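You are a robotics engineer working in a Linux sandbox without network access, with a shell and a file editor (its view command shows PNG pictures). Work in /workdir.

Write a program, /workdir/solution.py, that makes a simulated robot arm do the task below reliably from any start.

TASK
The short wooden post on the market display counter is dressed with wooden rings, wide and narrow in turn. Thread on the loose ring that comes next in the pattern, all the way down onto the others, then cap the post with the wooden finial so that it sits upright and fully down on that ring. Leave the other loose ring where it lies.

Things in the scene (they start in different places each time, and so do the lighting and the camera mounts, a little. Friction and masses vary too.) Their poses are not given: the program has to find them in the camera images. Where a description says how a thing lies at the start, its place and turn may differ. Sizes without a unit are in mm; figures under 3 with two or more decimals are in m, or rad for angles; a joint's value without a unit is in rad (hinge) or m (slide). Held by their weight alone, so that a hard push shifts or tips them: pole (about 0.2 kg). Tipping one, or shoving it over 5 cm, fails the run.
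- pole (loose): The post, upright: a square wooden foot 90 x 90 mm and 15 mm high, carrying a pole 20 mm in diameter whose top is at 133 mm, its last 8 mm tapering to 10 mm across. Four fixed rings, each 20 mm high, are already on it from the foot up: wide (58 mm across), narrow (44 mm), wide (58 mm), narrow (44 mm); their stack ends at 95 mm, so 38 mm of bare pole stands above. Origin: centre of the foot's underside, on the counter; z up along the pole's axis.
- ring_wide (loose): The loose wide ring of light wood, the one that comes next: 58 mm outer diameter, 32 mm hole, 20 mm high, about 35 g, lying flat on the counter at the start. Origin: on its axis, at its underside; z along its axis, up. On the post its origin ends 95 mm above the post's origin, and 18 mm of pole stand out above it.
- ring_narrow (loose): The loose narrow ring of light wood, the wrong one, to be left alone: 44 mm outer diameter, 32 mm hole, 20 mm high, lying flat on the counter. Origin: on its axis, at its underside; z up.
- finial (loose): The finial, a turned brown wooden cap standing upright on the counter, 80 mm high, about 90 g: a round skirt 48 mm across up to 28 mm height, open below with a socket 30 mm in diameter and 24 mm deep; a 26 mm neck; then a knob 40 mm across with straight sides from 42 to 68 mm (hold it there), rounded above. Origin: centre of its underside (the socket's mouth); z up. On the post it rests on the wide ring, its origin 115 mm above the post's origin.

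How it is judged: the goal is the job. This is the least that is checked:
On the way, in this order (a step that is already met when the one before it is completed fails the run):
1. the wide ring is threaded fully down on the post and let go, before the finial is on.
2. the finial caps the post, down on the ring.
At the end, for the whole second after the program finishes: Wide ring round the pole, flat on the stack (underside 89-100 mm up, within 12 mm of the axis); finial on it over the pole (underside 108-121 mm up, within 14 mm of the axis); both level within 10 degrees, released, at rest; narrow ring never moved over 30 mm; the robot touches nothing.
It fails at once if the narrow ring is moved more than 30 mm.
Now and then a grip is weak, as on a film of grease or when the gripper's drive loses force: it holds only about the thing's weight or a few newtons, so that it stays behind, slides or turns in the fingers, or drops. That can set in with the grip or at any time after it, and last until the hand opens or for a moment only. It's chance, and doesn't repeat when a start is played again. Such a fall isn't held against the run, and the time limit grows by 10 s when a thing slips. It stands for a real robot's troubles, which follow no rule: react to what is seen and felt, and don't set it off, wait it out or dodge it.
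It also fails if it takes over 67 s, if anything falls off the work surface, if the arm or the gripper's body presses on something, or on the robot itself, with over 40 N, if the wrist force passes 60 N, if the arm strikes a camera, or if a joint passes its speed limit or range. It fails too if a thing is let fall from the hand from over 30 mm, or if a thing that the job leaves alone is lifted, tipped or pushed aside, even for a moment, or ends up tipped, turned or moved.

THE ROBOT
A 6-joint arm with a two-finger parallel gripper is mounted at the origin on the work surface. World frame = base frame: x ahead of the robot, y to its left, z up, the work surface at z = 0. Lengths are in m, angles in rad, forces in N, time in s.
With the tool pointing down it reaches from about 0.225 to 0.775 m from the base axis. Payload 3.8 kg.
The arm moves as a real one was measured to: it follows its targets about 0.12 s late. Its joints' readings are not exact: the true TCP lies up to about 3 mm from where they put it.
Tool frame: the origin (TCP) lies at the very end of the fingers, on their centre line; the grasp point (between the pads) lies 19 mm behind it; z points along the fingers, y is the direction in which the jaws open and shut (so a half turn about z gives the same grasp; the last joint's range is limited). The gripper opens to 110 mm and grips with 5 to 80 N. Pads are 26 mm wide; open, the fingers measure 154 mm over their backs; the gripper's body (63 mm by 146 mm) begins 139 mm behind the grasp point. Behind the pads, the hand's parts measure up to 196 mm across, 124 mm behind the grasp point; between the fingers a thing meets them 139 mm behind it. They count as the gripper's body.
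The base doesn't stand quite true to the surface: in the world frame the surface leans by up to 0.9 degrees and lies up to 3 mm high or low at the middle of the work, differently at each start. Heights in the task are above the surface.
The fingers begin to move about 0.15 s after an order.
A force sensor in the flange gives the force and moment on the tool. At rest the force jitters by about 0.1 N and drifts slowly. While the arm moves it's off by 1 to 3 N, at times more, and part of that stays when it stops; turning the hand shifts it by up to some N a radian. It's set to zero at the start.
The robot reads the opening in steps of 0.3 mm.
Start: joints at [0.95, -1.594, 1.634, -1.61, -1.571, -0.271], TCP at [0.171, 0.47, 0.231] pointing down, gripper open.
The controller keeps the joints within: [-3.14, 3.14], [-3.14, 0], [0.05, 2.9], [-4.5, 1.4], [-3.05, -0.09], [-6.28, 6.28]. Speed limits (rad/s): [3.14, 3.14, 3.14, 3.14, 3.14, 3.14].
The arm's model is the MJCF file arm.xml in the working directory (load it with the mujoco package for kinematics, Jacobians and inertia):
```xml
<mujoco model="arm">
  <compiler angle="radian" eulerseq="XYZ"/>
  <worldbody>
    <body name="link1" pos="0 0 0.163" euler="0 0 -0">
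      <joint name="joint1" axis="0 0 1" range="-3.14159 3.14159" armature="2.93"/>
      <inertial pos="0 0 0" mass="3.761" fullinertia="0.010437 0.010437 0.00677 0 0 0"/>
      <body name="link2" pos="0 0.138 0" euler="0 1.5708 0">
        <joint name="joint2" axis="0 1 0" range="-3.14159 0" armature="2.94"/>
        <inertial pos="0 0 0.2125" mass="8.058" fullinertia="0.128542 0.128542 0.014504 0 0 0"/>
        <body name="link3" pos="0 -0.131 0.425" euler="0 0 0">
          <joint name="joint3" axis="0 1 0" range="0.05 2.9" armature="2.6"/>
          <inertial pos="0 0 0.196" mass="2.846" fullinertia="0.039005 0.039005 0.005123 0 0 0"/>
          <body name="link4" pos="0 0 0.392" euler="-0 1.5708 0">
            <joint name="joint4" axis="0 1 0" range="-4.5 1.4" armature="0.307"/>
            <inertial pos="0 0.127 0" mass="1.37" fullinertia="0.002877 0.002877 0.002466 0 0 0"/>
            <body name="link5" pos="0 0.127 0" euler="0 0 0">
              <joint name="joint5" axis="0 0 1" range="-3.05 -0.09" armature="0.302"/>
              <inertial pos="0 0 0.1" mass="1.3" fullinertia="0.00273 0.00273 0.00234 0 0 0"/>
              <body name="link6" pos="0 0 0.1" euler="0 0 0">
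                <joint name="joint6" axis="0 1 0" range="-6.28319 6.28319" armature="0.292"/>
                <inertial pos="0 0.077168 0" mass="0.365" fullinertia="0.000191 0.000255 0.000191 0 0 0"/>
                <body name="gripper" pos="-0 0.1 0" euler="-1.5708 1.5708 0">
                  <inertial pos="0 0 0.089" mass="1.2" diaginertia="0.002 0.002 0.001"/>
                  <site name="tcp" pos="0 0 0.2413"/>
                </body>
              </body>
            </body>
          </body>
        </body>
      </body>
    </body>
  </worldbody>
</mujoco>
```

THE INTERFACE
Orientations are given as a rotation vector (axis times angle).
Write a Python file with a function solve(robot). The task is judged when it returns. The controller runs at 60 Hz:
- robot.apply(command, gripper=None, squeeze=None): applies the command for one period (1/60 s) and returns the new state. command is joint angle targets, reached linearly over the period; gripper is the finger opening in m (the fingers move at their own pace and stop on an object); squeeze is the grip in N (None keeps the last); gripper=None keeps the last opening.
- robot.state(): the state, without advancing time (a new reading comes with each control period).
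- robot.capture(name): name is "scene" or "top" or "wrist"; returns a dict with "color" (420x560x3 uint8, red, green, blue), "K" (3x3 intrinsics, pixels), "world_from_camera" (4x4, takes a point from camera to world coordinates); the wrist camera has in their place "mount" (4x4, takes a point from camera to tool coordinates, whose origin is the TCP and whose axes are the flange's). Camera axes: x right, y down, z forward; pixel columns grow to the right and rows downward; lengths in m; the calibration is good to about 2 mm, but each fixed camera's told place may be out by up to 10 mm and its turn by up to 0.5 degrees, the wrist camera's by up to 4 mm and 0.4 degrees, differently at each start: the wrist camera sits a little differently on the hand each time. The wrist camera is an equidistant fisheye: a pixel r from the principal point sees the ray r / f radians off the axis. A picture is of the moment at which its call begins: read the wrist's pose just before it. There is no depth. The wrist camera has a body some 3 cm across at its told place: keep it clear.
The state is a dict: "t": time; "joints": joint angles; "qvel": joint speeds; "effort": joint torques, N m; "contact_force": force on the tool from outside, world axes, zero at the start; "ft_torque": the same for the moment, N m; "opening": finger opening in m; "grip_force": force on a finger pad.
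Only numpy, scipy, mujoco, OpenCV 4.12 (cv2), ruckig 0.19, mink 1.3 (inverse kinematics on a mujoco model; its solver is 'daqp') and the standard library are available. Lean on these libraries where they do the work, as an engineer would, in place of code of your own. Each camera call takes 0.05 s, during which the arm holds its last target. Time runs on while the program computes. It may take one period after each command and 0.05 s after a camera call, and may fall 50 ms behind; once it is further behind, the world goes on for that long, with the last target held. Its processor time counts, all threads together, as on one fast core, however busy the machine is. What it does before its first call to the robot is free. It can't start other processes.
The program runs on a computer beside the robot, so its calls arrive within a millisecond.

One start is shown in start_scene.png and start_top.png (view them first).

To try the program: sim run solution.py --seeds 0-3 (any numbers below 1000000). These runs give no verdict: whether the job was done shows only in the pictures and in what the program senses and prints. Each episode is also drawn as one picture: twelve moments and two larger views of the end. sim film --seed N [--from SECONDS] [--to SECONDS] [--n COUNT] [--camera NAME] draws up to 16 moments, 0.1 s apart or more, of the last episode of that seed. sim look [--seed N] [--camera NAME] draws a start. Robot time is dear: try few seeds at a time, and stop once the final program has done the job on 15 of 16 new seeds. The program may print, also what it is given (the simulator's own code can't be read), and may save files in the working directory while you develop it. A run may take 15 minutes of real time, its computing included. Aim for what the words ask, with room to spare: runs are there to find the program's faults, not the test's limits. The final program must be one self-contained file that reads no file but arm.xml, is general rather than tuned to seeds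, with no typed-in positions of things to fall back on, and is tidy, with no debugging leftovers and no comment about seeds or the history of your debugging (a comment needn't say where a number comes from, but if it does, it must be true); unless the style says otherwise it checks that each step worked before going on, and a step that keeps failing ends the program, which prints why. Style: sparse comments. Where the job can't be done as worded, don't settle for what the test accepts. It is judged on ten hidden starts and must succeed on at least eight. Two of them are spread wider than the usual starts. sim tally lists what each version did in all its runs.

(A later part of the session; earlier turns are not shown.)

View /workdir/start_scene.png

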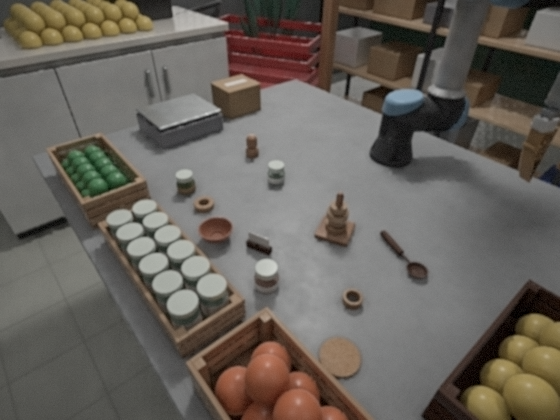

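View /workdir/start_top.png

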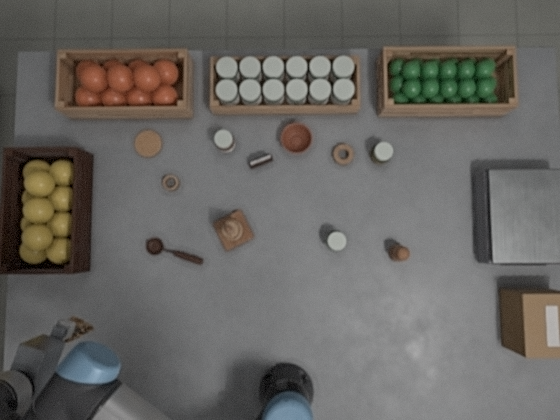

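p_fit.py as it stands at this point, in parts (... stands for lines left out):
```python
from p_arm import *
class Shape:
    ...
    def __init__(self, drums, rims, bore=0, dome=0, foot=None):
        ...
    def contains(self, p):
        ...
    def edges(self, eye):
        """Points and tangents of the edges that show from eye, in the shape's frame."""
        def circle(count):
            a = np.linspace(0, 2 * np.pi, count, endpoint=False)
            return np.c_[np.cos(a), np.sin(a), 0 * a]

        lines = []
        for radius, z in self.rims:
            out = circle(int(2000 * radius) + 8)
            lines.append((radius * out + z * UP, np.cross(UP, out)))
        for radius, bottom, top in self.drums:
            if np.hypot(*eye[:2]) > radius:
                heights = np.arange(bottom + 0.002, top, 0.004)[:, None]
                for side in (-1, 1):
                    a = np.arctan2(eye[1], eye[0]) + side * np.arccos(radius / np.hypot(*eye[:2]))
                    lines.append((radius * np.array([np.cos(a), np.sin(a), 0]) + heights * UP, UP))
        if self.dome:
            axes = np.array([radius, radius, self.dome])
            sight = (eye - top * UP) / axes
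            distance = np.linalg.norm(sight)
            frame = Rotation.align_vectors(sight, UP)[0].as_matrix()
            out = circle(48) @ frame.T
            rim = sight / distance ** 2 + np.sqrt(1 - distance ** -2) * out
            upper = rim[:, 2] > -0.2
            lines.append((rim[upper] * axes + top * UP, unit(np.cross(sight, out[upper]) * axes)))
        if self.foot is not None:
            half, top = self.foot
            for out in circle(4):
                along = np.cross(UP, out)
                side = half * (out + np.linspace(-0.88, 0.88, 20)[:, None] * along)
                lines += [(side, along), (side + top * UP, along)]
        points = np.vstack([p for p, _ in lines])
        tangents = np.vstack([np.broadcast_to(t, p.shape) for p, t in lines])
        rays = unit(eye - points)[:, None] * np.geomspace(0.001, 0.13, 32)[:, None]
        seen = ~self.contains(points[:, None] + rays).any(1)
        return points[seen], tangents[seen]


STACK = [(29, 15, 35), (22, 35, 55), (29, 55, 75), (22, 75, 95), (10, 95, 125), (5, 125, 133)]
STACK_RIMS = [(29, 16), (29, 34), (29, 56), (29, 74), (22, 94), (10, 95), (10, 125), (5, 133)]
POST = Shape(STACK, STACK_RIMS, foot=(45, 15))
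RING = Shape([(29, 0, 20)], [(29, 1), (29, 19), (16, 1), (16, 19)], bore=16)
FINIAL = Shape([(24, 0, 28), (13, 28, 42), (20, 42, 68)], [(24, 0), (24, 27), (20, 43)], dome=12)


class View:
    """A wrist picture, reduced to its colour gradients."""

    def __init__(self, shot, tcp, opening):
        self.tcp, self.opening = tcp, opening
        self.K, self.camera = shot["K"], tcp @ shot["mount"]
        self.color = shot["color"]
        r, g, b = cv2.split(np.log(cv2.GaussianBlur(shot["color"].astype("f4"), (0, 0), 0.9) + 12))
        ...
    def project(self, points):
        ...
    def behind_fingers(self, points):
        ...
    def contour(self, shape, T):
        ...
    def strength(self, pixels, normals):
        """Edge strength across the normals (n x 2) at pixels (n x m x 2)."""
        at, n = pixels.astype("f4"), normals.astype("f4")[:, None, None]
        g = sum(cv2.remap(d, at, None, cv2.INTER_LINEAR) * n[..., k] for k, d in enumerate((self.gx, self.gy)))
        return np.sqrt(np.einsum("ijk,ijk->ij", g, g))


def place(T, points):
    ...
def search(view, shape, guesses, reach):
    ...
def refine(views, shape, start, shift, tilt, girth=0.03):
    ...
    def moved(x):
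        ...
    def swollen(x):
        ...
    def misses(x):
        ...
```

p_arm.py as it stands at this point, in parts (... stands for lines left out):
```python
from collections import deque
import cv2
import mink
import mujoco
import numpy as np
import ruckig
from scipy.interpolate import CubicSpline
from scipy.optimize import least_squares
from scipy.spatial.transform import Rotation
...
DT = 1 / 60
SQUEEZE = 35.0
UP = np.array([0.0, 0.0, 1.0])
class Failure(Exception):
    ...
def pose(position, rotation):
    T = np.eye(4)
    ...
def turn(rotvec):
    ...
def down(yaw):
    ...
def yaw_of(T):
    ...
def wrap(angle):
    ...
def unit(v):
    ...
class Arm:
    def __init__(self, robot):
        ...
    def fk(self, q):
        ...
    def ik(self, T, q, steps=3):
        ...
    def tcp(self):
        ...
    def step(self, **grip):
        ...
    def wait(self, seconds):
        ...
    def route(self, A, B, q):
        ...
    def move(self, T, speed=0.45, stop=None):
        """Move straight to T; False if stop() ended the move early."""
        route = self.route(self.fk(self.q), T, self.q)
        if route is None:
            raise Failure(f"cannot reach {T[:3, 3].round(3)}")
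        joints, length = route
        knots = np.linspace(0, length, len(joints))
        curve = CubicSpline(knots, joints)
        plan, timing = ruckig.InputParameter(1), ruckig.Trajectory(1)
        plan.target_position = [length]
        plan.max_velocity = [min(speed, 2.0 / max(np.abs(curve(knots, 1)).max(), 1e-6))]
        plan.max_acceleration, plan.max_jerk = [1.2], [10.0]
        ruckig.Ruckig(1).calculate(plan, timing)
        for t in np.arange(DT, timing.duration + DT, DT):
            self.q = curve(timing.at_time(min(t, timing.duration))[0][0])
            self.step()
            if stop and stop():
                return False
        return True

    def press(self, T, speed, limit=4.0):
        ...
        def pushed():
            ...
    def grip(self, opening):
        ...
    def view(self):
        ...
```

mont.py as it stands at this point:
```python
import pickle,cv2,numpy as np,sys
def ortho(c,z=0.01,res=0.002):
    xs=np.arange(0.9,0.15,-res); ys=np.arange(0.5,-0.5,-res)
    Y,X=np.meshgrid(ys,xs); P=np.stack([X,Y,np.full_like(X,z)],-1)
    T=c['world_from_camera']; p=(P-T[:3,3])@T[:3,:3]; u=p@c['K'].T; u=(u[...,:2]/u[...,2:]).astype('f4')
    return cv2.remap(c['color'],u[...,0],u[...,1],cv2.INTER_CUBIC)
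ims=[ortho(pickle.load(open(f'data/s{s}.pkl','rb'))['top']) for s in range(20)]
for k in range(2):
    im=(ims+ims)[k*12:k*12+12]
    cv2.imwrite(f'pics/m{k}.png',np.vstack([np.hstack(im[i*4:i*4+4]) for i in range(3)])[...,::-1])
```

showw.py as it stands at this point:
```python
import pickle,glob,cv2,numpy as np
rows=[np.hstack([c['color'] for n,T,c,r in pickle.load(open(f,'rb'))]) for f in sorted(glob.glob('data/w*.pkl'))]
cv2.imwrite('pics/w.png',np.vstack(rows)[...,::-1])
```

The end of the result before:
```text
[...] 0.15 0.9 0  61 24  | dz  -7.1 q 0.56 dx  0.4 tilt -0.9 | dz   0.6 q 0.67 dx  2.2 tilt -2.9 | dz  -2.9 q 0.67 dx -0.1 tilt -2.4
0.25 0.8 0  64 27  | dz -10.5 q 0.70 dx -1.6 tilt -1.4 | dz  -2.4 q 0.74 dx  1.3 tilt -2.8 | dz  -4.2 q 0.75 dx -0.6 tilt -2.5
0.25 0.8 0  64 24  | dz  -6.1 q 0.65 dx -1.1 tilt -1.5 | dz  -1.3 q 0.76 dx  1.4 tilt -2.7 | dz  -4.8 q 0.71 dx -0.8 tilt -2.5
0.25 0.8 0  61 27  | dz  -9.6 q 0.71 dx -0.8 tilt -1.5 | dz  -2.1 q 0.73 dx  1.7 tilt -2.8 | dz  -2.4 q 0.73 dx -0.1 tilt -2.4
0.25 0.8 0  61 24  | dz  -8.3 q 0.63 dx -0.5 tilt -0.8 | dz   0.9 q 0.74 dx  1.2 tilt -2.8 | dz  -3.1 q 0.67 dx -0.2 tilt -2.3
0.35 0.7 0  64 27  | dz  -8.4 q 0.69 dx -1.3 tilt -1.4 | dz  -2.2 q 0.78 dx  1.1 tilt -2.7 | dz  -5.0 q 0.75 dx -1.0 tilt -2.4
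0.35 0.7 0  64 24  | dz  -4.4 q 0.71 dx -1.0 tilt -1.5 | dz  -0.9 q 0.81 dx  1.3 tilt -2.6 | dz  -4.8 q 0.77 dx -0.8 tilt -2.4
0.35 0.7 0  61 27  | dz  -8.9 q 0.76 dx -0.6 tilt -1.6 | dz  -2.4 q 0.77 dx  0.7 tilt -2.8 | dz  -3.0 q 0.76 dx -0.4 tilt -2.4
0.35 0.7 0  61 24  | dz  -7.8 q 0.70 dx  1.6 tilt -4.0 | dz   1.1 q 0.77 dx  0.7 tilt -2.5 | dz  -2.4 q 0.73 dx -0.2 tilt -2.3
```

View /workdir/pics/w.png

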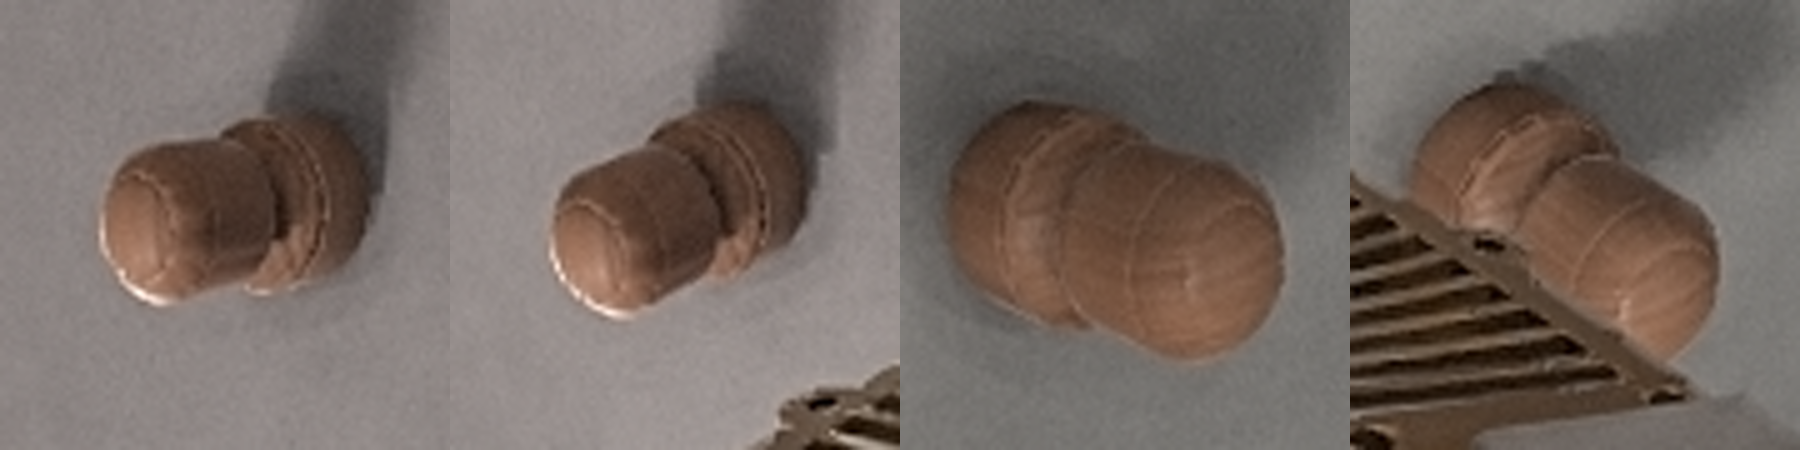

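```bash
cd /workdir; cat > solution.py <<'E'
"""Thread the wide ring on the post and cap it with the finial.

The top camera finds things roughly and maps the clutter. The wrist camera then fits each thing's
edges. The post and the held part are measured with the hand turned the same way, so the error in
the camera's mount cancels. Parts are lowered until the wrist feels them land.
"""
from collections import deque
from dataclasses import dataclass

import cv2
import mink
import mujoco
import numpy as np
import ruckig
from scipy.interpolate import CubicSpline
from scipy.optimize import least_squares
from scipy.spatial.transform import Rotation

cv2.setNumThreads(1)

DT = 1 / 60
UP = np.array([0.0, 0.0, 1.0])
OPEN = 0.11
SQUEEZE = 35.0
SAFE = 0.17  # above the bare post and all the clutter
GOOD_FIT = 0.45
ATTEMPTS = 5


class Failure(Exception):
    """The job cannot go on."""


class Setback(Exception):
    """A step went wrong and may be tried again."""


def pose(position, rotation=np.eye(3)):
    T = np.eye(4)
    T[:3, :3], T[:3, 3] = rotation, position
    return T


def raised(T, height):
    return pose(height * UP) @ T


def place(T, points):
    return points @ T[:3, :3].T + T[:3, 3]


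def turn(rotvec):
    return Rotation.from_rotvec(rotvec).as_matrix()


def down(yaw, lean=0.0):
    """The tool pointing down with its x axis at yaw, then leaned so that it points towards yaw."""
    return turn(yaw * UP) @ np.diag([1.0, -1.0, -1.0]) @ turn([0, lean, 0])


def bearing(v):
    return np.arctan2(v[1], v[0])


def unit(v):
    return v / np.maximum(np.linalg.norm(v, axis=-1, keepdims=True), 1e-12)


# Shapes

class Shape:
    """A turned solid of (radius, bottom, top) drums with (radius, height) rims that show, in mm."""

    def __init__(self, drums, rims, bore=0, dome=0, foot=None):
        self.drums, self.rims = np.array(drums) / 1000, np.array(rims) / 1000
        self.bore, self.dome = bore / 1000, dome / 1000
        self.foot = None if foot is None else np.array(foot) / 1000
        self.radius = self.drums[:, 0].max()
        self.height = self.drums[-1, 2] + self.dome
        self.middle = self.height / 2 * UP

    def contains(self, p):
        r, z, skin = np.hypot(p[..., 0], p[..., 1]), p[..., 2], 3e-4
        solid = np.zeros(r.shape, bool)
        for radius, bottom, top in self.drums:
            solid |= (r < radius - skin) & (z > bottom + skin) & (z < top - skin)
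        if self.dome:
            radius, _, top = self.drums[-1]
            solid |= np.hypot(r / radius, (z - top) / self.dome) < 0.97
        if self.bore:
            solid &= r > self.bore + skin
        if self.foot is not None:
            half, top = self.foot
            solid |= (np.abs(p[..., :2]).max(-1) < half - skin) & (z > skin) & (z < top - skin)
        return solid

    def edges(self, eye):
        """Points and tangents of the edges that show from eye, in the shape's frame."""
        def circle(count):
            a = np.linspace(0, 2 * np.pi, count, endpoint=False)
            return np.c_[np.cos(a), np.sin(a), 0 * a]

        lines = []
        for radius, z in self.rims:
            out = circle(int(2000 * radius) + 8)
            lines.append((radius * out + z * UP, np.cross(UP, out)))
        for radius, bottom, top in self.drums:
            if np.hypot(*eye[:2]) > radius:
                heights = np.arange(bottom + 0.002, top, 0.004)[:, None]
                for side in (-1, 1):
                    a = bearing(eye) + side * np.arccos(radius / np.hypot(*eye[:2]))
                    lines.append((radius * np.array([np.cos(a), np.sin(a), 0]) + heights * UP, UP))
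        if self.dome:
            radius, _, top = self.drums[-1]
            axes = np.array([radius, radius, self.dome])
            sight = (eye - top * UP) / axes
            distance = np.linalg.norm(sight)
            out = Rotation.align_vectors(sight, UP)[0].apply(circle(48))
            rim = sight / distance ** 2 + np.sqrt(1 - distance ** -2) * out
            upper = rim[:, 2] > -0.2
            lines.append((rim[upper] * axes + top * UP, unit(np.cross(sight, out[upper]) * axes)))
        if self.foot is not None:
            half, top = self.foot
            for out in circle(4):
                along = np.cross(UP, out)
                side = half * (out + np.linspace(-0.88, 0.88, 20)[:, None] * along)
                lines += [(side, along), (side + top * UP, along)]
        points = np.vstack([p for p, _ in lines])
        tangents = np.vstack([np.broadcast_to(t, p.shape) for p, t in lines])
        rays = unit(eye - points)[:, None] * np.geomspace(0.001, 0.13, 32)[:, None]
        seen = ~self.contains(points[:, None] + rays).any(1)
        return points[seen], tangents[seen]


@dataclass(frozen=True)
class Part:
    name: str
    shape: Shape
    width: float  # between the pads
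    hold: float  # height of the pads' contact on the part
    tips: float  # height of the fingertips on the part
    seat: float  # height of its underside on the post


STACK = [(29, 15, 35), (22, 35, 55), (29, 55, 75), (22, 75, 95)]
POLE = [(10, 95, 125), (5, 125, 133)]
RIMS = [(29, 16), (29, 34), (29, 56), (29, 74), (10, 125), (5, 133)]
BARE_POST = Shape(STACK + POLE, RIMS + [(22, 94), (10, 95)], foot=(45, 15))
RINGED_POST = Shape(STACK + [(29, 95, 115)] + POLE, RIMS, foot=(45, 15))
RING = Part("wide ring", Shape([(29, 0, 20)], [(29, 1), (29, 19), (16, 1), (16, 19)], bore=16),
            width=0.058, hold=0.010, tips=0.002, seat=0.095)
FINIAL = Part("finial", Shape([(24, 0, 28), (13, 28, 42), (20, 42, 66)], [(24, 0), (24, 26), (20, 43)], dome=14),
              width=0.040, hold=0.055, tips=0.039, seat=0.115)


# Wrist camera

class View:
    """A wrist picture, reduced to its colour gradients."""

    def __init__(self, shot, tcp, opening):
        self.tcp, self.opening = tcp, opening
        self.K, self.camera = shot["K"], tcp @ shot["mount"]
        r, g, b = cv2.split(np.log(cv2.GaussianBlur(shot["color"].astype("f4"), (0, 0), 0.8) + 12))
        # Hue counts for more than brightness, which also changes at shadows and in the grain.
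        tones = cv2.merge([0.18 * (r + g + b), 1.5 * (r - b), 1.5 * (r - 2 * g + b)])
        self.gradients = [cv2.Sobel(tones, -1, dx, 1 - dx, scale=1 / 8) for dx in (1, 0)]

    def project(self, points):
        p = (points - self.camera[:3, 3]) @ self.camera[:3, :3]
        off_axis = np.arctan2(np.hypot(p[..., :1], p[..., 1:2]), p[..., 2:])
        return self.K[:2, 2] + self.K[0, 0] * off_axis * unit(p[..., :2])

    def behind_fingers(self, points):
        to_tool = np.linalg.inv(self.tcp)
        p, eye = place(to_tool, points), place(to_tool, self.camera[:3, 3])
        at_tips = eye + (p - eye) * np.minimum(-eye[2] / (p[:, 2:] - eye[2]), 1)
        return (np.abs(at_tips[:, 1]) > self.opening / 2 - 0.003) & (at_tips[:, 0] > -0.01)

    def contour(self, shape, T):
        """The shape's visible edge points, their pixels and their normals in the picture."""
        points, tangents = shape.edges(place(np.linalg.inv(T), self.camera[:3, 3]))
        clear = ~self.behind_fingers(place(T, points))
        points, tangents = points[clear], tangents[clear]
        pixels = self.project(place(T, points))
        along = unit(self.project(place(T, points + 1e-4 * tangents)) - pixels)
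        return points, pixels, along[:, ::-1] * [1, -1]

    def strength(self, pixels, normals):
        """Edge strength across the normals (n x 2) at pixels (n x m x 2)."""
        at, n = pixels.astype("f4"), normals.astype("f4")[:, None, None]
        g = sum(cv2.remap(d, at, None, cv2.INTER_LINEAR) * n[..., k] for k, d in enumerate(self.gradients))
        return np.sqrt(np.einsum("ijk,ijk->ij", g, g))


def grid(reach, step=0.0015):
    steps = np.arange(-reach, reach + 1e-6, step)
    return np.stack(np.meshgrid(steps, steps, [0.0]), -1).reshape(-1, 3)


def search(view, shape, guesses, shifts):
    """The guesses, each moved by the shift at which its edges match best, best first."""
    ranked = []
    for T in guesses:
        _, pixels, normals = view.contour(shape, T)
        score = np.zeros(len(shifts))
        if len(pixels):
            middle = place(T, shape.middle)
            offsets = view.project(middle + shifts) - view.project(middle)
            every = max(1, len(pixels) // 70)
            score = np.minimum(view.strength(pixels[::every, None] + offsets, normals[::every]), 0.09).mean(0)
        ranked.append((score.max(), pose(shifts[score.argmax()]) @ T))
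    return [T for _, T in sorted(ranked, key=lambda entry: -entry[0])]


def refine(views, shape, start, shift, tilt, pivot=None):
    """Fit the shape's edges to the views; returns its pose and the share of its edges found.

    shift and tilt say how far it is expected to move along and about each axis (0 holds it).
    Its girth is left a little free, because sheen and blur move an outline in or out.
    """
    slack = np.r_[np.broadcast_to(shift, 3), np.broadcast_to(tilt, 3), 0.02]
    pivot = shape.middle if pivot is None else pivot

    def moved(x):
        R = turn(x[3:6] * slack[3:6]) @ start[:3, :3]
        return pose(place(start, pivot) + x[:3] * slack[:3] - R @ pivot, R)

    def swollen(x):
        girth = 1 + np.clip(x[6], -4, 4) * slack[6]
        return moved(x) @ np.diag([girth, girth, 1, 1])

    def misses(x):
        T = swollen(x)
        return np.concatenate([((v.project(place(T, p)) - q) * n).sum(1) for v, p, q, n, _ in matches])

    x = np.zeros(7)
    for reach in (4, 3, 2, 2):
        steps = np.arange(-reach, reach + 0.01, 0.25)
        matches = []
        for view in views:
            points, pixels, normals = view.contour(shape, swollen(x))
            if len(points) < 20:
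                return start, 0.0
            g = view.strength(pixels[:, None] + steps[:, None] * normals[:, None], normals)
            peaks = np.zeros_like(g)
            peaks[:, 1:-1] = g[:, 1:-1] * (g[:, 1:-1] >= np.maximum(g[:, :-2], g[:, 2:]))
            k = (peaks * np.exp(-0.5 * (steps / reach) ** 2)).argmax(1)
            weight = np.minimum(peaks[np.arange(len(k)), k] / 0.08, 1)
            matches.append((view, points, pixels + steps[k, None] * normals, normals, weight))
        weights = np.concatenate([m[-1] for m in matches])
        x = least_squares(lambda x: np.r_[weights * misses(x), x], x,
                          loss="soft_l1", f_scale=0.4, max_nfev=6).x
    return moved(x), np.mean((np.abs(misses(x)) < 1) & (weights > 0.35))


def best_fit(fits):
    return max(fits, key=lambda fit: fit[1])


# Top camera

class Plan:
    """A top picture redrawn as a map of the counter, with its colours relative to the counter's."""

    CELL = 0.002
    XY = np.stack(np.meshgrid(np.arange(0.1, 0.86, CELL), np.arange(-0.62, 0.62, CELL), indexing="ij"), -1)
    LEVEL = 0.015

    def __init__(self, shot):
        T = shot["world_from_camera"]
        self.eye = T[:3, 3]
        rays = (np.dstack([self.XY, np.full(self.XY.shape[:2], self.LEVEL)]) - self.eye) @ T[:3, :3] @ shot["K"].T
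        image = cv2.remap(shot["color"], (rays[..., :2] / rays[..., 2:]).astype("f4"), None,
                          cv2.INTER_LINEAR, borderMode=cv2.BORDER_REPLICATE)
        small = cv2.resize(image, None, fx=0.25, fy=0.25, interpolation=cv2.INTER_AREA)
        counter = cv2.resize(cv2.medianBlur(small, 31).mean(2), image.shape[1::-1])
        grey = np.median(small.reshape(-1, 3), 0)
        smooth = cv2.GaussianBlur(image.astype("f4"), (0, 0), 0.8)
        r, g, b = cv2.split((smooth * (grey.mean() / grey) / (counter[..., None] + 1)).astype("f4"))
        self.warm, self.red, self.light = r - b, r - g, (r + g + b) / 3
        self.in_reach = np.abs(np.linalg.norm(self.XY, axis=-1) - 0.51) < 0.28

    def covered(self, xy, radius, height):
        """The cells hidden by an upright cylinder."""
        mask = np.zeros(self.warm.shape, "u1")
        ends = [(self.shown(xy, z) - self.XY[0, 0]) / self.CELL for z in (0, height)]
        cv2.line(mask, *[(round(j), round(i)) for i, j in ends], 1, round(2 * radius / self.CELL))
        return mask > 0

    def shown(self, xy, z):
        return self.eye[:2] + (xy - self.eye[:2]) * (self.eye[2] - self.LEVEL) / (self.eye[2] - z)

    def beneath(self, xy, z):
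        return self.eye[:2] + (xy - self.eye[:2]) * (self.eye[2] - z) / (self.eye[2] - self.LEVEL)

    def match(self, outline, size):
        """How well a wooden patch of this outline fits at each cell, and its warmth, hue and lightness."""
        n = round(size / self.CELL)
        x, y = np.mgrid[-n:n + 1, -n:n + 1] * self.CELL
        patch = cv2.GaussianBlur(outline(x, y).astype("f4"), (0, 0), 1.8)
        score = cv2.matchTemplate(np.pad(self.warm, n, "edge"), patch, cv2.TM_CCOEFF_NORMED)
        warm, red, light = (cv2.filter2D(m, -1, patch / patch.sum()) for m in (self.warm, self.red, self.light))
        return score * (warm > 0.06) * self.in_reach, warm, red / np.maximum(warm, 0.01), light

    def peak(self, score, least, name):
        cell = np.unravel_index(score.argmax(), score.shape)
        if score[cell] < least:
            raise Failure(f"the top camera does not show the {name}")
        return cell

    def find_all(self):
        """Rough places of the post, the wide ring and the finial."""
        def square(a):
            return lambda x, y: np.maximum(abs(x * np.cos(a) + y * np.sin(a)), abs(y * np.cos(a) - x * np.sin(a))) < 0.046

        def annulus(radius):
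            return lambda x, y: (np.hypot(x, y) < radius) & (np.hypot(x, y) > 0.014)

        squares = [self.match(square(a), 0.066) for a in np.arange(0, np.pi / 2, np.pi / 12)]
        hue = squares[0][2]
        post = self.peak(np.max([s[0] for s in squares], 0) - np.maximum(hue - 0.66, 0), 0.75, "post")
        free = ~self.covered(self.XY[post], 0.05, BARE_POST.height)
        ring = self.peak(self.match(annulus(0.030), 0.04)[0] * free, 0.8, RING.name)
        free &= ~self.covered(self.XY[ring], 0.04, 0.02)
        narrow = self.peak(self.match(annulus(0.023), 0.034)[0] * free, 0.7, "narrow ring")
        free &= ~self.covered(self.XY[narrow], 0.03, 0.02)
        # The finial is of the post's wood; the scoop's bowl is as big, but darker and redder.
        score, warm, tint, light = self.match(lambda x, y: np.hypot(x, y) < 0.025, 0.04)
        score += 3 * np.minimum(warm * light - 0.14, 0) - 2 * np.maximum(np.abs(tint - hue[post] - 0.05) - 0.06, 0)
        finial = self.peak(score * free, 0.7, FINIAL.name)
        return self.XY[post], self.XY[ring], self.beneath(self.XY[finial], 0.04)

    def find_new(self, scenery, name):
        """The middle of the largest wooden patch that is not in the scenery's warmth map."""
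        fresh = np.maximum(self.warm - cv2.dilate(scenery, np.ones((3, 3))), 0)
        cell = self.peak(cv2.GaussianBlur(fresh, (0, 0), 8) * self.in_reach, 0.04, name)
        weight = fresh * (fresh > 0.08) * self.covered(self.XY[cell], 0.055, self.LEVEL)
        return self.beneath((self.XY * weight[..., None]).sum((0, 1)) / weight.sum(), 0.025)

    def room(self, own):
        """A function giving the distance from points to the clutter, leaving out the cells in own."""
        steep = cv2.morphologyEx(self.light, cv2.MORPH_GRADIENT, np.ones((3, 3)))
        things = (np.hypot(self.warm, self.red) > 0.08) | (self.light < 0.5) | ((steep > 0.12) & (self.light > 1.1))
        sure, doubtful = (cv2.distanceTransform((~mask | own).astype("u1"), cv2.DIST_L2, 5) * self.CELL
                          for mask in (things, things | (steep > 0.12)))
        # A mere edge is most likely a shadow's.
        distance = np.minimum(sure, doubtful + 0.012)

        def lookup(xy):
            cells = np.clip(np.rint((xy - self.XY[0, 0]) / self.CELL).astype(int), 0, np.array(distance.shape) - 1)
            return distance[cells[..., 0], cells[..., 1]]

        return lookup


# Arm

def hand_points(opening):
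    """Points on the fingers, the gripper's body and the camera, in the tool frame."""
    fingers = [(x, side * (opening / 2 + out * (0.015 + 0.2 * back)), -back)
               for back in np.arange(0, 0.15, 0.02) for x in (-0.013, 0.013) for side in (-1, 1) for out in (0, 1)]
    body = [(x, y, -back) for back in (0.145, 0.19, 0.24, 0.3) for x in (-0.035, 0.035)
            for y in np.linspace(-0.09, 0.09, 5)]
    return np.array(fingers + body + [(-0.09, 0, -0.205)])


class Arm:
    def __init__(self, robot):
        self.robot = robot
        model = mujoco.MjModel.from_xml_path("arm.xml")
        self.config = mink.Configuration(model)
        self.task = mink.FrameTask("tcp", "site", position_cost=1.0, orientation_cost=0.5)
        self.limits = [mink.ConfigurationLimit(model)]
        self.state = robot.state()
        self.q = np.array(self.state["joints"])

    def fk(self, q):
        self.config.update(np.asarray(q))
        return self.config.get_transform_frame_to_world("tcp", "site").as_matrix()

    def ik(self, T, q):
        self.config.update(q)
        self.task.set_target(mink.SE3.from_matrix(T))
        for _ in range(8):
            step = mink.solve_ik(self.config, [self.task], 1.0, "daqp", 1e-6, limits=self.limits)
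            self.config.integrate_inplace(step, 1.0)
            if np.abs(step).max() < 2e-3:
                break
        q = self.config.q.copy()
        return q if np.abs(self.fk(q) - T).max() < 5e-4 else None

    def tcp(self):
        return self.fk(self.state["joints"])

    def step(self, **grip):
        self.state = self.robot.apply(self.q, **grip)

    def wait(self, seconds):
        for _ in range(round(seconds / DT)):
            self.step()

    def route(self, B, q):
        """Joint angles on the way from q to the pose B, curving round the base; None if out of reach."""
        A = self.fk(q)
        a, b = (np.array([np.hypot(*T[:2, 3]), bearing(T[:2, 3]), T[2, 3]]) for T in (A, B))
        spin = Rotation.from_matrix(B[:3, :3] @ A[:3, :3].T).as_rotvec()
        length = max(np.linalg.norm((b - a) * [1, max(a[0], b[0]), 1]), 0.2 * np.linalg.norm(spin), 1e-6)
        joints = [q]
        for s in np.linspace(0, 1, int(length / 0.04) + 3)[1:]:
            r, angle, z = a + s * (b - a)
            q = self.ik(pose([r * np.cos(angle), r * np.sin(angle), z], turn(s * spin) @ A[:3, :3]), q)
            if q is None:
                return None
            joints.append(q)
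        return np.array(joints), length

    def can_visit(self, *poses):
        q = self.q
        for T in poses:
            route = self.route(T, q)
            if route is None:
                return False
            q = route[0][-1]
        return True

    def move(self, T, speed=0.5, stop=None, unwind=False):
        """Move to T; False if stop() ended the move early."""
        route = self.route(T, self.q)
        if route is None:
            raise Failure(f"cannot reach {T[:3, 3].round(3)}")
        joints, length = route
        if unwind and abs(joints[-1, 5]) > np.pi:
            joints[:, 5] -= np.linspace(0, 2 * np.pi, len(joints)) * np.sign(joints[-1, 5])
            length = max(length, 0.2 * abs(joints[-1, 5] - joints[0, 5]))
        knots = np.linspace(0, length, len(joints))
        curve = CubicSpline(knots, joints)
        plan, timing = ruckig.InputParameter(1), ruckig.Trajectory(1)
        plan.target_position = [length]
        plan.max_velocity = [min(speed, 2.2 / max(np.abs(curve(knots, 1)).max(), 1e-6))]
        plan.max_acceleration, plan.max_jerk = [1.2], [10.0]
        ruckig.Ruckig(1).calculate(plan, timing)
        braking = False
        for t in np.arange(DT, timing.duration + DT, DT):
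            s, v, a = timing.at_time(min(t, timing.duration))
            self.q = curve(s[0])
            self.step()
            if braking := bool(stop and stop()):
                break
        if braking and v[0] > 0.1:
            coast = np.cumsum(np.arange(v[0], 0, -3.0 * DT)) * DT
            for self.q in curve(np.minimum(s[0] + coast, length)):
                self.step()
        return not braking

    def press(self, T, speed, limit=4.0, stop=None):
        """Move to T until something pushes up with the force limit; True if it did."""
        self.wait(0.2)
        rest = self.state["contact_force"][2]

        def pushed():
            return self.state["contact_force"][2] - rest > limit

        if self.move(T, speed, lambda: pushed() or (stop and stop())):
            for _ in range(8):
                if not pushed():
                    self.step()
        if not pushed():
            return False
        self.q = np.array(self.state["joints"])
        self.wait(0.15)
        return True

    def grip(self, opening):
        self.step(gripper=opening, squeeze=SQUEEZE)
        recent = deque(maxlen=6)
        for k in range(120):
            self.step()
            recent.append(self.state["opening"])
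            if k > 18 and np.ptp(recent) < 4e-4:
                break

    def view(self, in_hand=False):
        """A wrist picture in the world frame, or at once in the tool frame."""
        self.wait(0 if in_hand else 0.3)
        tcp = np.eye(4) if in_hand else self.tcp()
        return View(self.robot.capture("wrist"), tcp, self.state["opening"])


# The job

class Job:
    def __init__(self, robot):
        self.robot, self.arm = robot, Arm(robot)
        self.home = self.arm.tcp()
        self.plan = Plan(robot.capture("top"))
        self.post_spot, ring, finial = self.plan.find_all()
        self.spots = {RING: ring, FINIAL: finial}
        self.first_plan, self.first_spots = self.plan, dict(self.spots)
        self.post_yaw = bearing(-self.post_spot)
        self.post = None
        self.map_error = np.zeros(2)

    def run(self):
        self.measure_post(BARE_POST, self.look(self.post_spot, self.post_yaw))
        self.map_error = self.post_spot - self.post[:2, 3]
        for part in (RING, FINIAL):
            self.install(part)

    def install(self, part):
        disturbed = False
        for _ in range(ATTEMPTS):
            try:
                held = self.pick(part, disturbed)
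                self.thread(part, held)
            except Setback as setback:
                print(f"{self.arm.state['t']:.1f} s, {part.name}: {setback}")
                self.arm.grip(2 * part.shape.radius + 0.02)
            near_post = np.linalg.norm(self.arm.tcp()[:2, 3] - self.post[:2, 3]) < 0.06
            if near_post and self.is_seated(part):
                print(f"{self.arm.state['t']:.1f} s, {part.name}: on the post")
                return
            self.find_again(part)
            disturbed = True
        raise Failure(f"the {part.name} is not on the post after {ATTEMPTS} attempts")

    def travel(self, T, stop=None):
        """Rise to T's height, then cross to it."""
        here = self.arm.fk(self.arm.q)
        if here[2, 3] < T[2, 3] - 0.015 and not self.arm.move(raised(here, T[2, 3] - here[2, 3]), stop=stop):
            return False
        return self.arm.move(T, stop=stop, unwind=True)

    def look(self, xy, yaw, height=SAFE):
        """Two views of a place from points apart; ends above it."""
        R = down(yaw)
        aside = xy + 0.08 * R[:2, 0]
        aside *= np.clip(np.linalg.norm(aside), 0.26, 0.77) / np.linalg.norm(aside)
        self.travel(pose([*aside, height], R))
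        self.arm.step(gripper=OPEN)
        first = self.arm.view()
        self.arm.move(pose([*xy, height], R))
        return [first, self.arm.view()]

    def measure_post(self, shape, views):
        if self.post is None:
            guesses = [pose([*self.post_spot, 0], turn(a * UP)) for a in np.arange(0, np.pi / 2, np.pi / 24)]
            start = search(views[0], shape, guesses, grid(0.03))[0]
        else:
            start = search(views[0], shape, [self.post], grid(0.015))[0]
        post, quality = refine(views, shape, start, 0.01, [0.003, 0.003, 0.1])
        if quality < GOOD_FIT:
            raise Failure("the wrist camera does not show the post standing where it should")
        self.post = post

    def is_seated(self, part):
        views = self.look(self.post[:2, 3], self.post_yaw, max(SAFE, part.seat + part.shape.height + 0.035))
        start = search(views[1], part.shape, [self.post @ pose(part.seat * UP)], grid(0.009))[0]
        T, quality = refine(views, part.shape, start, 0.005, [0.02, 0.02, 0])
        x, y, z = place(np.linalg.inv(self.post), T[:3, 3])
        seated = quality > GOOD_FIT and np.hypot(x, y) < 0.011 and -0.015 < z - part.seat < 0.008 and T[2, 2] > 0.98
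        if not (seated and part is FINIAL):
            self.measure_post(RINGED_POST if seated or part is FINIAL else BARE_POST, views)
        return seated

    def find_again(self, part):
        """Clear the top camera's view and find where the part has got to."""
        self.travel(self.home)
        self.arm.wait(0.2)
        self.plan, first = Plan(self.robot.capture("top")), self.first_plan
        scenery = first.warm.copy()
        for gone in {RING, part}:
            scenery[first.covered(self.first_spots[gone], gone.shape.radius + 0.01, gone.shape.height)] = 0
        scenery[first.covered(self.post_spot, 0.04, BARE_POST.height)] = 1
        self.spots[part] = self.plan.find_new(scenery, part.name)

    def clearance(self, room, T, points):
        """The least distance from the hand's points at T to the clutter or the post."""
        p = place(T, points)
        to_clutter = room(p[p[:, 2] < 0.085, :2] + self.map_error)
        to_post = np.linalg.norm(p[p[:, 2] < 0.16, :2] - self.post[:2, 3], axis=1) - 0.03
        return np.r_[to_clutter, to_post, 1.0].min()

    def measure_part(self, part, xy, yaw, disturbed):
        shape, level = part.shape, self.post[2, 3]
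        views = self.look(xy, yaw)
        start = search(views[0], shape, [pose([*xy, level])], grid(0.03))[0]
        T, quality = refine(views, shape, start, 0.01, [0.1, 0.1, 0] if disturbed and part is RING else 0)
        if disturbed:
            sides = [turn(a * UP) @ turn([0, np.pi / 2, 0]) for a in np.arange(0, 2 * np.pi, np.pi / 12)]
            guesses = [pose(np.r_[xy, level + shape.radius] - R @ shape.middle, R) for R in sides]
            starts = search(views[0], shape, guesses, grid(0.02, 0.002))[:4]
            T, quality = best_fit([(T, quality)] + [refine(views, shape, S, 0.01, [0.05, 0.05, 0.2]) for S in starts])
        if quality < GOOD_FIT:
            raise Setback("not recognised from close by")
        if part is FINIAL and T[2, 2] > 0.8:
            # Its glossy outline gives depth poorly, so the counter's height at the post counts too.
            T, _ = refine(views, shape, raised(T, (level - T[2, 3]) / 2), [0.01, 0.01, 0], 0)
        return T

    def pick(self, part, disturbed):
        """Grasp the part, first standing it up if it lies; returns its pose in the tool frame."""
        spot, radius = self.spots[part], part.shape.radius
        room = self.plan.room(self.plan.covered(spot, radius + 0.008, part.shape.height))
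        opening = 2 * radius + 0.022
        hand, xy = hand_points(opening), spot - self.map_error
        turns = np.radians(np.arange(-90, 90, 7.5))
        gaps = [self.clearance(room, pose([*xy, part.tips], down(bearing(-xy) + a)), hand) for a in turns]
        yaw = bearing(-xy) + turns[np.argmax(np.minimum(gaps, 0.035) - 0.002 * np.abs(turns))]
        T = self.measure_part(part, xy, yaw, disturbed)
        if abs(T[2, 2]) < 0.7:
            xy = self.stand_up(part, T)
            yaw = bearing(-xy)
            T = self.measure_part(part, xy, yaw, False)
        middle = place(T, part.shape.middle)
        return self.grasp(part, T, pose(middle + (part.tips - part.shape.middle[2]) * UP, down(yaw)), opening)

    def grasp(self, part, T, grasp, opening):
        arm = self.arm
        arm.step(gripper=opening)
        arm.move(raised(grasp, max(0.1 - grasp[2, 3], 0.06)))
        near_counter = grasp[2, 3] - self.post[2, 3] < 0.02
        if arm.press(raised(grasp, 0.008 if near_counter else 0), 0.1, limit=9):
            arm.move(raised(arm.tcp(), 0.02))
            raise Setback("the fingers met something on the way down")
        if near_counter and arm.press(raised(grasp, -0.012), 0.014):
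            arm.move(raised(arm.tcp(), 0.002))
        for _ in range(3):
            arm.grip(part.width - 0.016)
            if self.is_lost(part) or arm.state["opening"] > 2 * part.shape.radius + 0.004:
                raise Setback("the fingers did not close on it")
            if arm.state["grip_force"] > SQUEEZE / 2:
                view, held = arm.view(in_hand=True), np.linalg.inv(arm.tcp()) @ T
                start = search(view, part.shape, [held], grid(0.006))[0]
                seen, quality = refine([view], part.shape, start, [0.003, 0.003, 0], 0)
                return seen if quality > GOOD_FIT else held
            arm.grip(opening)
        raise Setback("the grip stays weak")

    def is_lost(self, part):
        return self.arm.state["opening"] < part.width - 0.011

    def carry(self, part, T):
        if not self.travel(T, stop=lambda: self.is_lost(part)):
            raise Setback("it slipped from the fingers")

    def in_hand(self, part, held):
        """Where the part is in the hand now: it may have slid down or turned between the pads."""
        view, pivot = self.arm.view(in_hand=True), part.hold * UP
        sink = self.arm.tcp()[2, :3] * -1
        slides = np.arange(-0.002, 0.026, 0.002)[:, None] * sink
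        slack = 0.01 * np.abs(sink)

        def fit(start, tilt):
            return refine([view], part.shape, start, slack, [0, tilt, 0], pivot)

        straight, quality = fit(search(view, part.shape, [held], slides)[0], 0)
        about = pose(place(held, pivot))
        turned = [about @ pose(0, turn([0, a, 0])) @ np.linalg.inv(about) @ held for a in np.radians(np.arange(-90, 91, 10))]
        T, better = best_fit(fit(start, 0.2) for start in search(view, part.shape, turned, slides)[:2])
        if better > quality + 0.1 and abs(T[:3, 2] @ held[:3, 2]) < np.cos(np.radians(6)):
            return T
        return straight if quality > GOOD_FIT else held

    def thread(self, part, held):
        """Carry the held part over the pole, lower it onto its seat and let go."""
        arm = self.arm
        mouth = place(self.post, BARE_POST.height * UP)
        seat = np.r_[place(self.post, (part.seat + 0.015) * UP)[:2], self.post[2, 3] + part.seat]
        for height in (SAFE, mouth[2] + 0.015):
            for _ in range(3):
                R = down(self.post_yaw, self.lean_for(held))
                self.carry(part, pose(np.r_[seat[:2], height] - R @ self.underside(part, held), R))
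                arm.wait(0.1)
                before, held = held, self.in_hand(part, held)
                if abs(self.lean_for(held)) > np.radians(25):
                    self.spots[part] = self.set_down(part, held)
                    raise Setback("it turned in the fingers and was put down")
                if np.abs(held - before)[:3, 3].max() < 0.004 and abs(self.lean_for(held) - self.lean_for(before)) < 0.05:
                    break
        goal = pose(seat - R @ self.underside(part, held), R)

        def lost():
            return self.is_lost(part)

        if not arm.press(raised(goal, 0.007), 0.04, limit=5, stop=lost) and not lost():
            arm.press(raised(goal, -0.014), 0.014, stop=lost)
        if not lost() and arm.tcp()[2, 3] > goal[2, 3] + 0.01:
            self.spots[part] = self.set_down(part, held)
            raise Setback("it did not go down the pole and was put down")
        arm.grip(2 * part.shape.radius + 0.02)

    @staticmethod
    def lean_for(held):
        """The tool's lean that brings the held part upright."""
        lean = np.arctan2(held[0, 2], -held[2, 2])
        return 0.0 if abs(lean) < np.radians(5) else lean

    @staticmethod
    def underside(part, held):
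        return held[:3, 3]

    def stand_up(self, part, T):
        """Grasp a lying part with the hand leaning over its top end and put it down upright."""
        def options(T):
            for lean in np.radians([30, 15]):
                R = down(bearing(-T[:3, 2]), lean)
                yield T, pose(place(T, part.hold * UP) + 0.015 * R[:, 2], R)

        def ends(T):
            flipped = T @ pose(part.shape.height * UP, turn([np.pi, 0, 0]))
            return [T, flipped] if part is RING else [T]

        xy, opening = place(T, part.shape.middle)[:2], 2 * part.shape.radius + 0.022
        room = self.plan.room(self.plan.covered(xy + self.map_error, 0.05, 0.04))
        choices = [o for end in ends(T) for o in options(end) if self.arm.can_visit(raised(o[1], 0.1), o[1])]
        if not choices:
            raise Failure(f"the {part.name} lies out of reach")
        T, grasp = max(choices, key=lambda o: min(self.clearance(room, o[1], hand_points(opening)), 0.01))
        yaw = bearing(grasp[:2, 0])
        views = self.look(xy, yaw)
        start = search(views[0], part.shape, [T], grid(0.012))[0]
        seen, quality = refine(views, part.shape, start, 0.01, [0.05, 0.05, 0.2])
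        if quality < GOOD_FIT:
            raise Setback("not recognised from close by")
        R = turn((bearing(-seen[:3, 2]) - yaw) * UP) @ grasp[:3, :3]
        grasp = pose(place(seen, part.hold * UP) + 0.015 * R[:, 2], R)
        if self.clearance(room, grasp, hand_points(opening)) < 0.001:
            raise Failure(f"the {part.name} lies too close to other things to be grasped")
        return self.set_down(part, self.grasp(part, seen, grasp, opening))

    def set_down(self, part, held):
        """Put the held part down, as nearly upright as the hand can lean, on a clear spot."""
        arm = self.arm
        here = arm.tcp()
        self.carry(part, raised(here, max(0.2 - here[2, 3], 0)))
        lean = np.clip(self.lean_for(held), -np.radians(62), np.radians(62))
        room = self.plan.room(self.plan.covered(self.spots[part], 0.04, 0.04))
        hand, choices = hand_points(OPEN), []
        for xy in Plan.XY[::20, ::20].reshape(-1, 2):
            if 0.38 < np.linalg.norm(xy) < 0.62 and room(xy + self.map_error) > 0.05:
                # The fingers point to the left of the arm, which keeps the hand clear of the forearm.
                R = down(bearing(xy) + np.radians(80) + np.pi * (lean < 0), lean)
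                upright = R @ held[:3, :3]
                low = part.shape.radius * np.hypot(*upright[:2, 2])
                goal = pose(np.r_[xy, self.post[2, 3] + low] - R @ held[:3, 3], R)
                gap = min(self.clearance(room, goal, hand), room(xy + self.map_error) - 0.07, 0.03)
                choices.append((gap - 0.01 * np.linalg.norm(xy - here[:2, 3]), xy, goal))
        if not choices:
            raise Failure(f"there is no clear spot to put the {part.name} down")
        _, xy, goal = max(choices, key=lambda choice: choice[0])
        above = [*goal[:2, 3], 0.22]
        level = down(bearing(goal[:2, 0]))
        self.carry(part, pose(above, level))
        self.carry(part, pose(above, goal[:3, :3]))
        self.carry(part, raised(goal, 0.07))
        if not arm.press(raised(goal, 0.015), 0.08, limit=7):
            arm.press(raised(goal, -0.02), 0.018)
        arm.grip(2 * part.shape.radius + 0.03)
        arm.move(raised(arm.tcp(), 0.12))
        arm.move(pose([*xy, SAFE], level))
        return xy + self.map_error


def solve(robot):
    try:
        Job(robot).run()
    except Failure as failure:
        print(f"Stopped: {failure}")
E
cat > ttop.py <<'E'
from solution import *
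import pickle,time
ims=[]
for s in range(20):
    t=time.process_time(); P=Plan(pickle.load(open(f'data/s{s}.pkl','rb'))['top']); post,ring,fin=P.find_all(); t=time.process_time()-t
    im=np.dstack([P.light-.5*P.warm,P.light+.5*P.warm-P.red,P.light+.5*P.warm])*120
    own=P.covered(ring,.037,.02)|P.covered(fin,.032,.08); room=P.room(own); d=room(P.XY)
    im[d==0]*=[.6,.6,1.5]; im[np.abs(d-.012)<1e-5]*=[1.6,.8,.8]
    J=Job.__new__(Job); J.map_error=np.zeros(2); J.post=pose([*post,0]); out=[]
    for part,xy in ((RING,ring),(FINIAL,fin)):
        room=P.room(P.covered(xy,part.shape.radius+.008,part.shape.height)); hand=hand_points(2*part.shape.radius+.022)
        turns=np.radians(np.arange(-90,90,7.5)); gaps=[J.clearance(room,pose([*xy,part.tips],down(bearing(-xy)+a)),hand) for a in turns]
        k=np.argmax(np.minimum(gaps,.035)-.002*abs(turns)); out.append(round(gaps[k]*1e3))
        p=place(pose([*xy,part.tips],down(bearing(-xy)+turns[k])),hand); c=np.rint((p[p[:,2]<.085,:2]-P.XY[0,0])/P.CELL).astype(int)
        for i,j in c: im[i-1:i+1,j-1:j+1]=(0,255,0)
    print(s,post,ring,fin.round(3),out,'%.2f'%t); ims.append(np.clip(im,0,255).astype('u1')[::-1,::-1][20:300,60:-60])
cv2.imwrite('pics/w.png',np.vstack([np.hstack(ims[i*4:i*4+4]) for i in range(5)]))
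E
python ttop.py
```

View /workdir/pics/w.png

```text
0 [0.592 0.064] [ 0.548 -0.1  ] [ 0.495 -0.305] [37, 119] 0.35
1 [ 0.644 -0.056] [ 0.552 -0.296] [0.6   0.233] [40, 38] 0.34
2 [0.446 0.124] [ 0.442 -0.194] [ 0.635 -0.112] [22, 32] 0.33
3 [0.482 0.166] [ 0.42  -0.254] [ 0.598 -0.032] [24, 18] 0.33
4 [ 0.674 -0.148] [ 0.426 -0.246] [0.563 0.065] [20, 33] 0.34
5 [0.558 0.324] [0.482 0.078] [ 0.369 -0.304] [30, 40] 0.34
6 [ 0.378 -0.392] [0.462 0.198] [ 0.659 -0.035] [28, 39] 0.33
7 [ 0.496 -0.214] [0.454 0.208] [0.6   0.186] [29, 27] 0.33
8 [ 0.554 -0.402] [0.392 0.196] [ 0.555 -0.013] [26, 28] 0.33
9 [ 0.67 -0.15] [0.564 0.034] [ 0.462 -0.274] [16, 40] 0.34
10 [0.436 0.11 ] [ 0.526 -0.302] [0.551 0.295] [44, 36] 0.34
11 [ 0.456 -0.404] [ 0.418 -0.17 ] [0.453 0.161] [15, 18] 0.34
12 [ 0.422 -0.198] [ 0.572 -0.08 ] [0.512 0.11 ] [12, 28] 0.34
13 [ 0.602 -0.156] [0.484 0.13 ] [0.597 0.359] [32, 28] 0.34
14 [0.402 0.186] [ 0.526 -0.362] [0.518 0.351] [37, 32] 0.34
15 [0.398 0.182] [ 0.468 -0.014] [0.511 0.342] [26, 38] 0.34
16 [ 0.398 -0.39 ] [0.418 0.344] [ 0.506 -0.06 ] [12, 26] 0.34
17 [0.4   0.286] [ 0.508 -0.33 ] [0.445 0.01 ] [41, 29] 0.33
18 [ 0.496 -0.186] [0.518 0.374] [0.557 0.155] [29, 45] 0.34
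19 [ 0.476 -0.166] [ 0.548 -0.276] [0.54  0.121] [32, 39] 0.34
```

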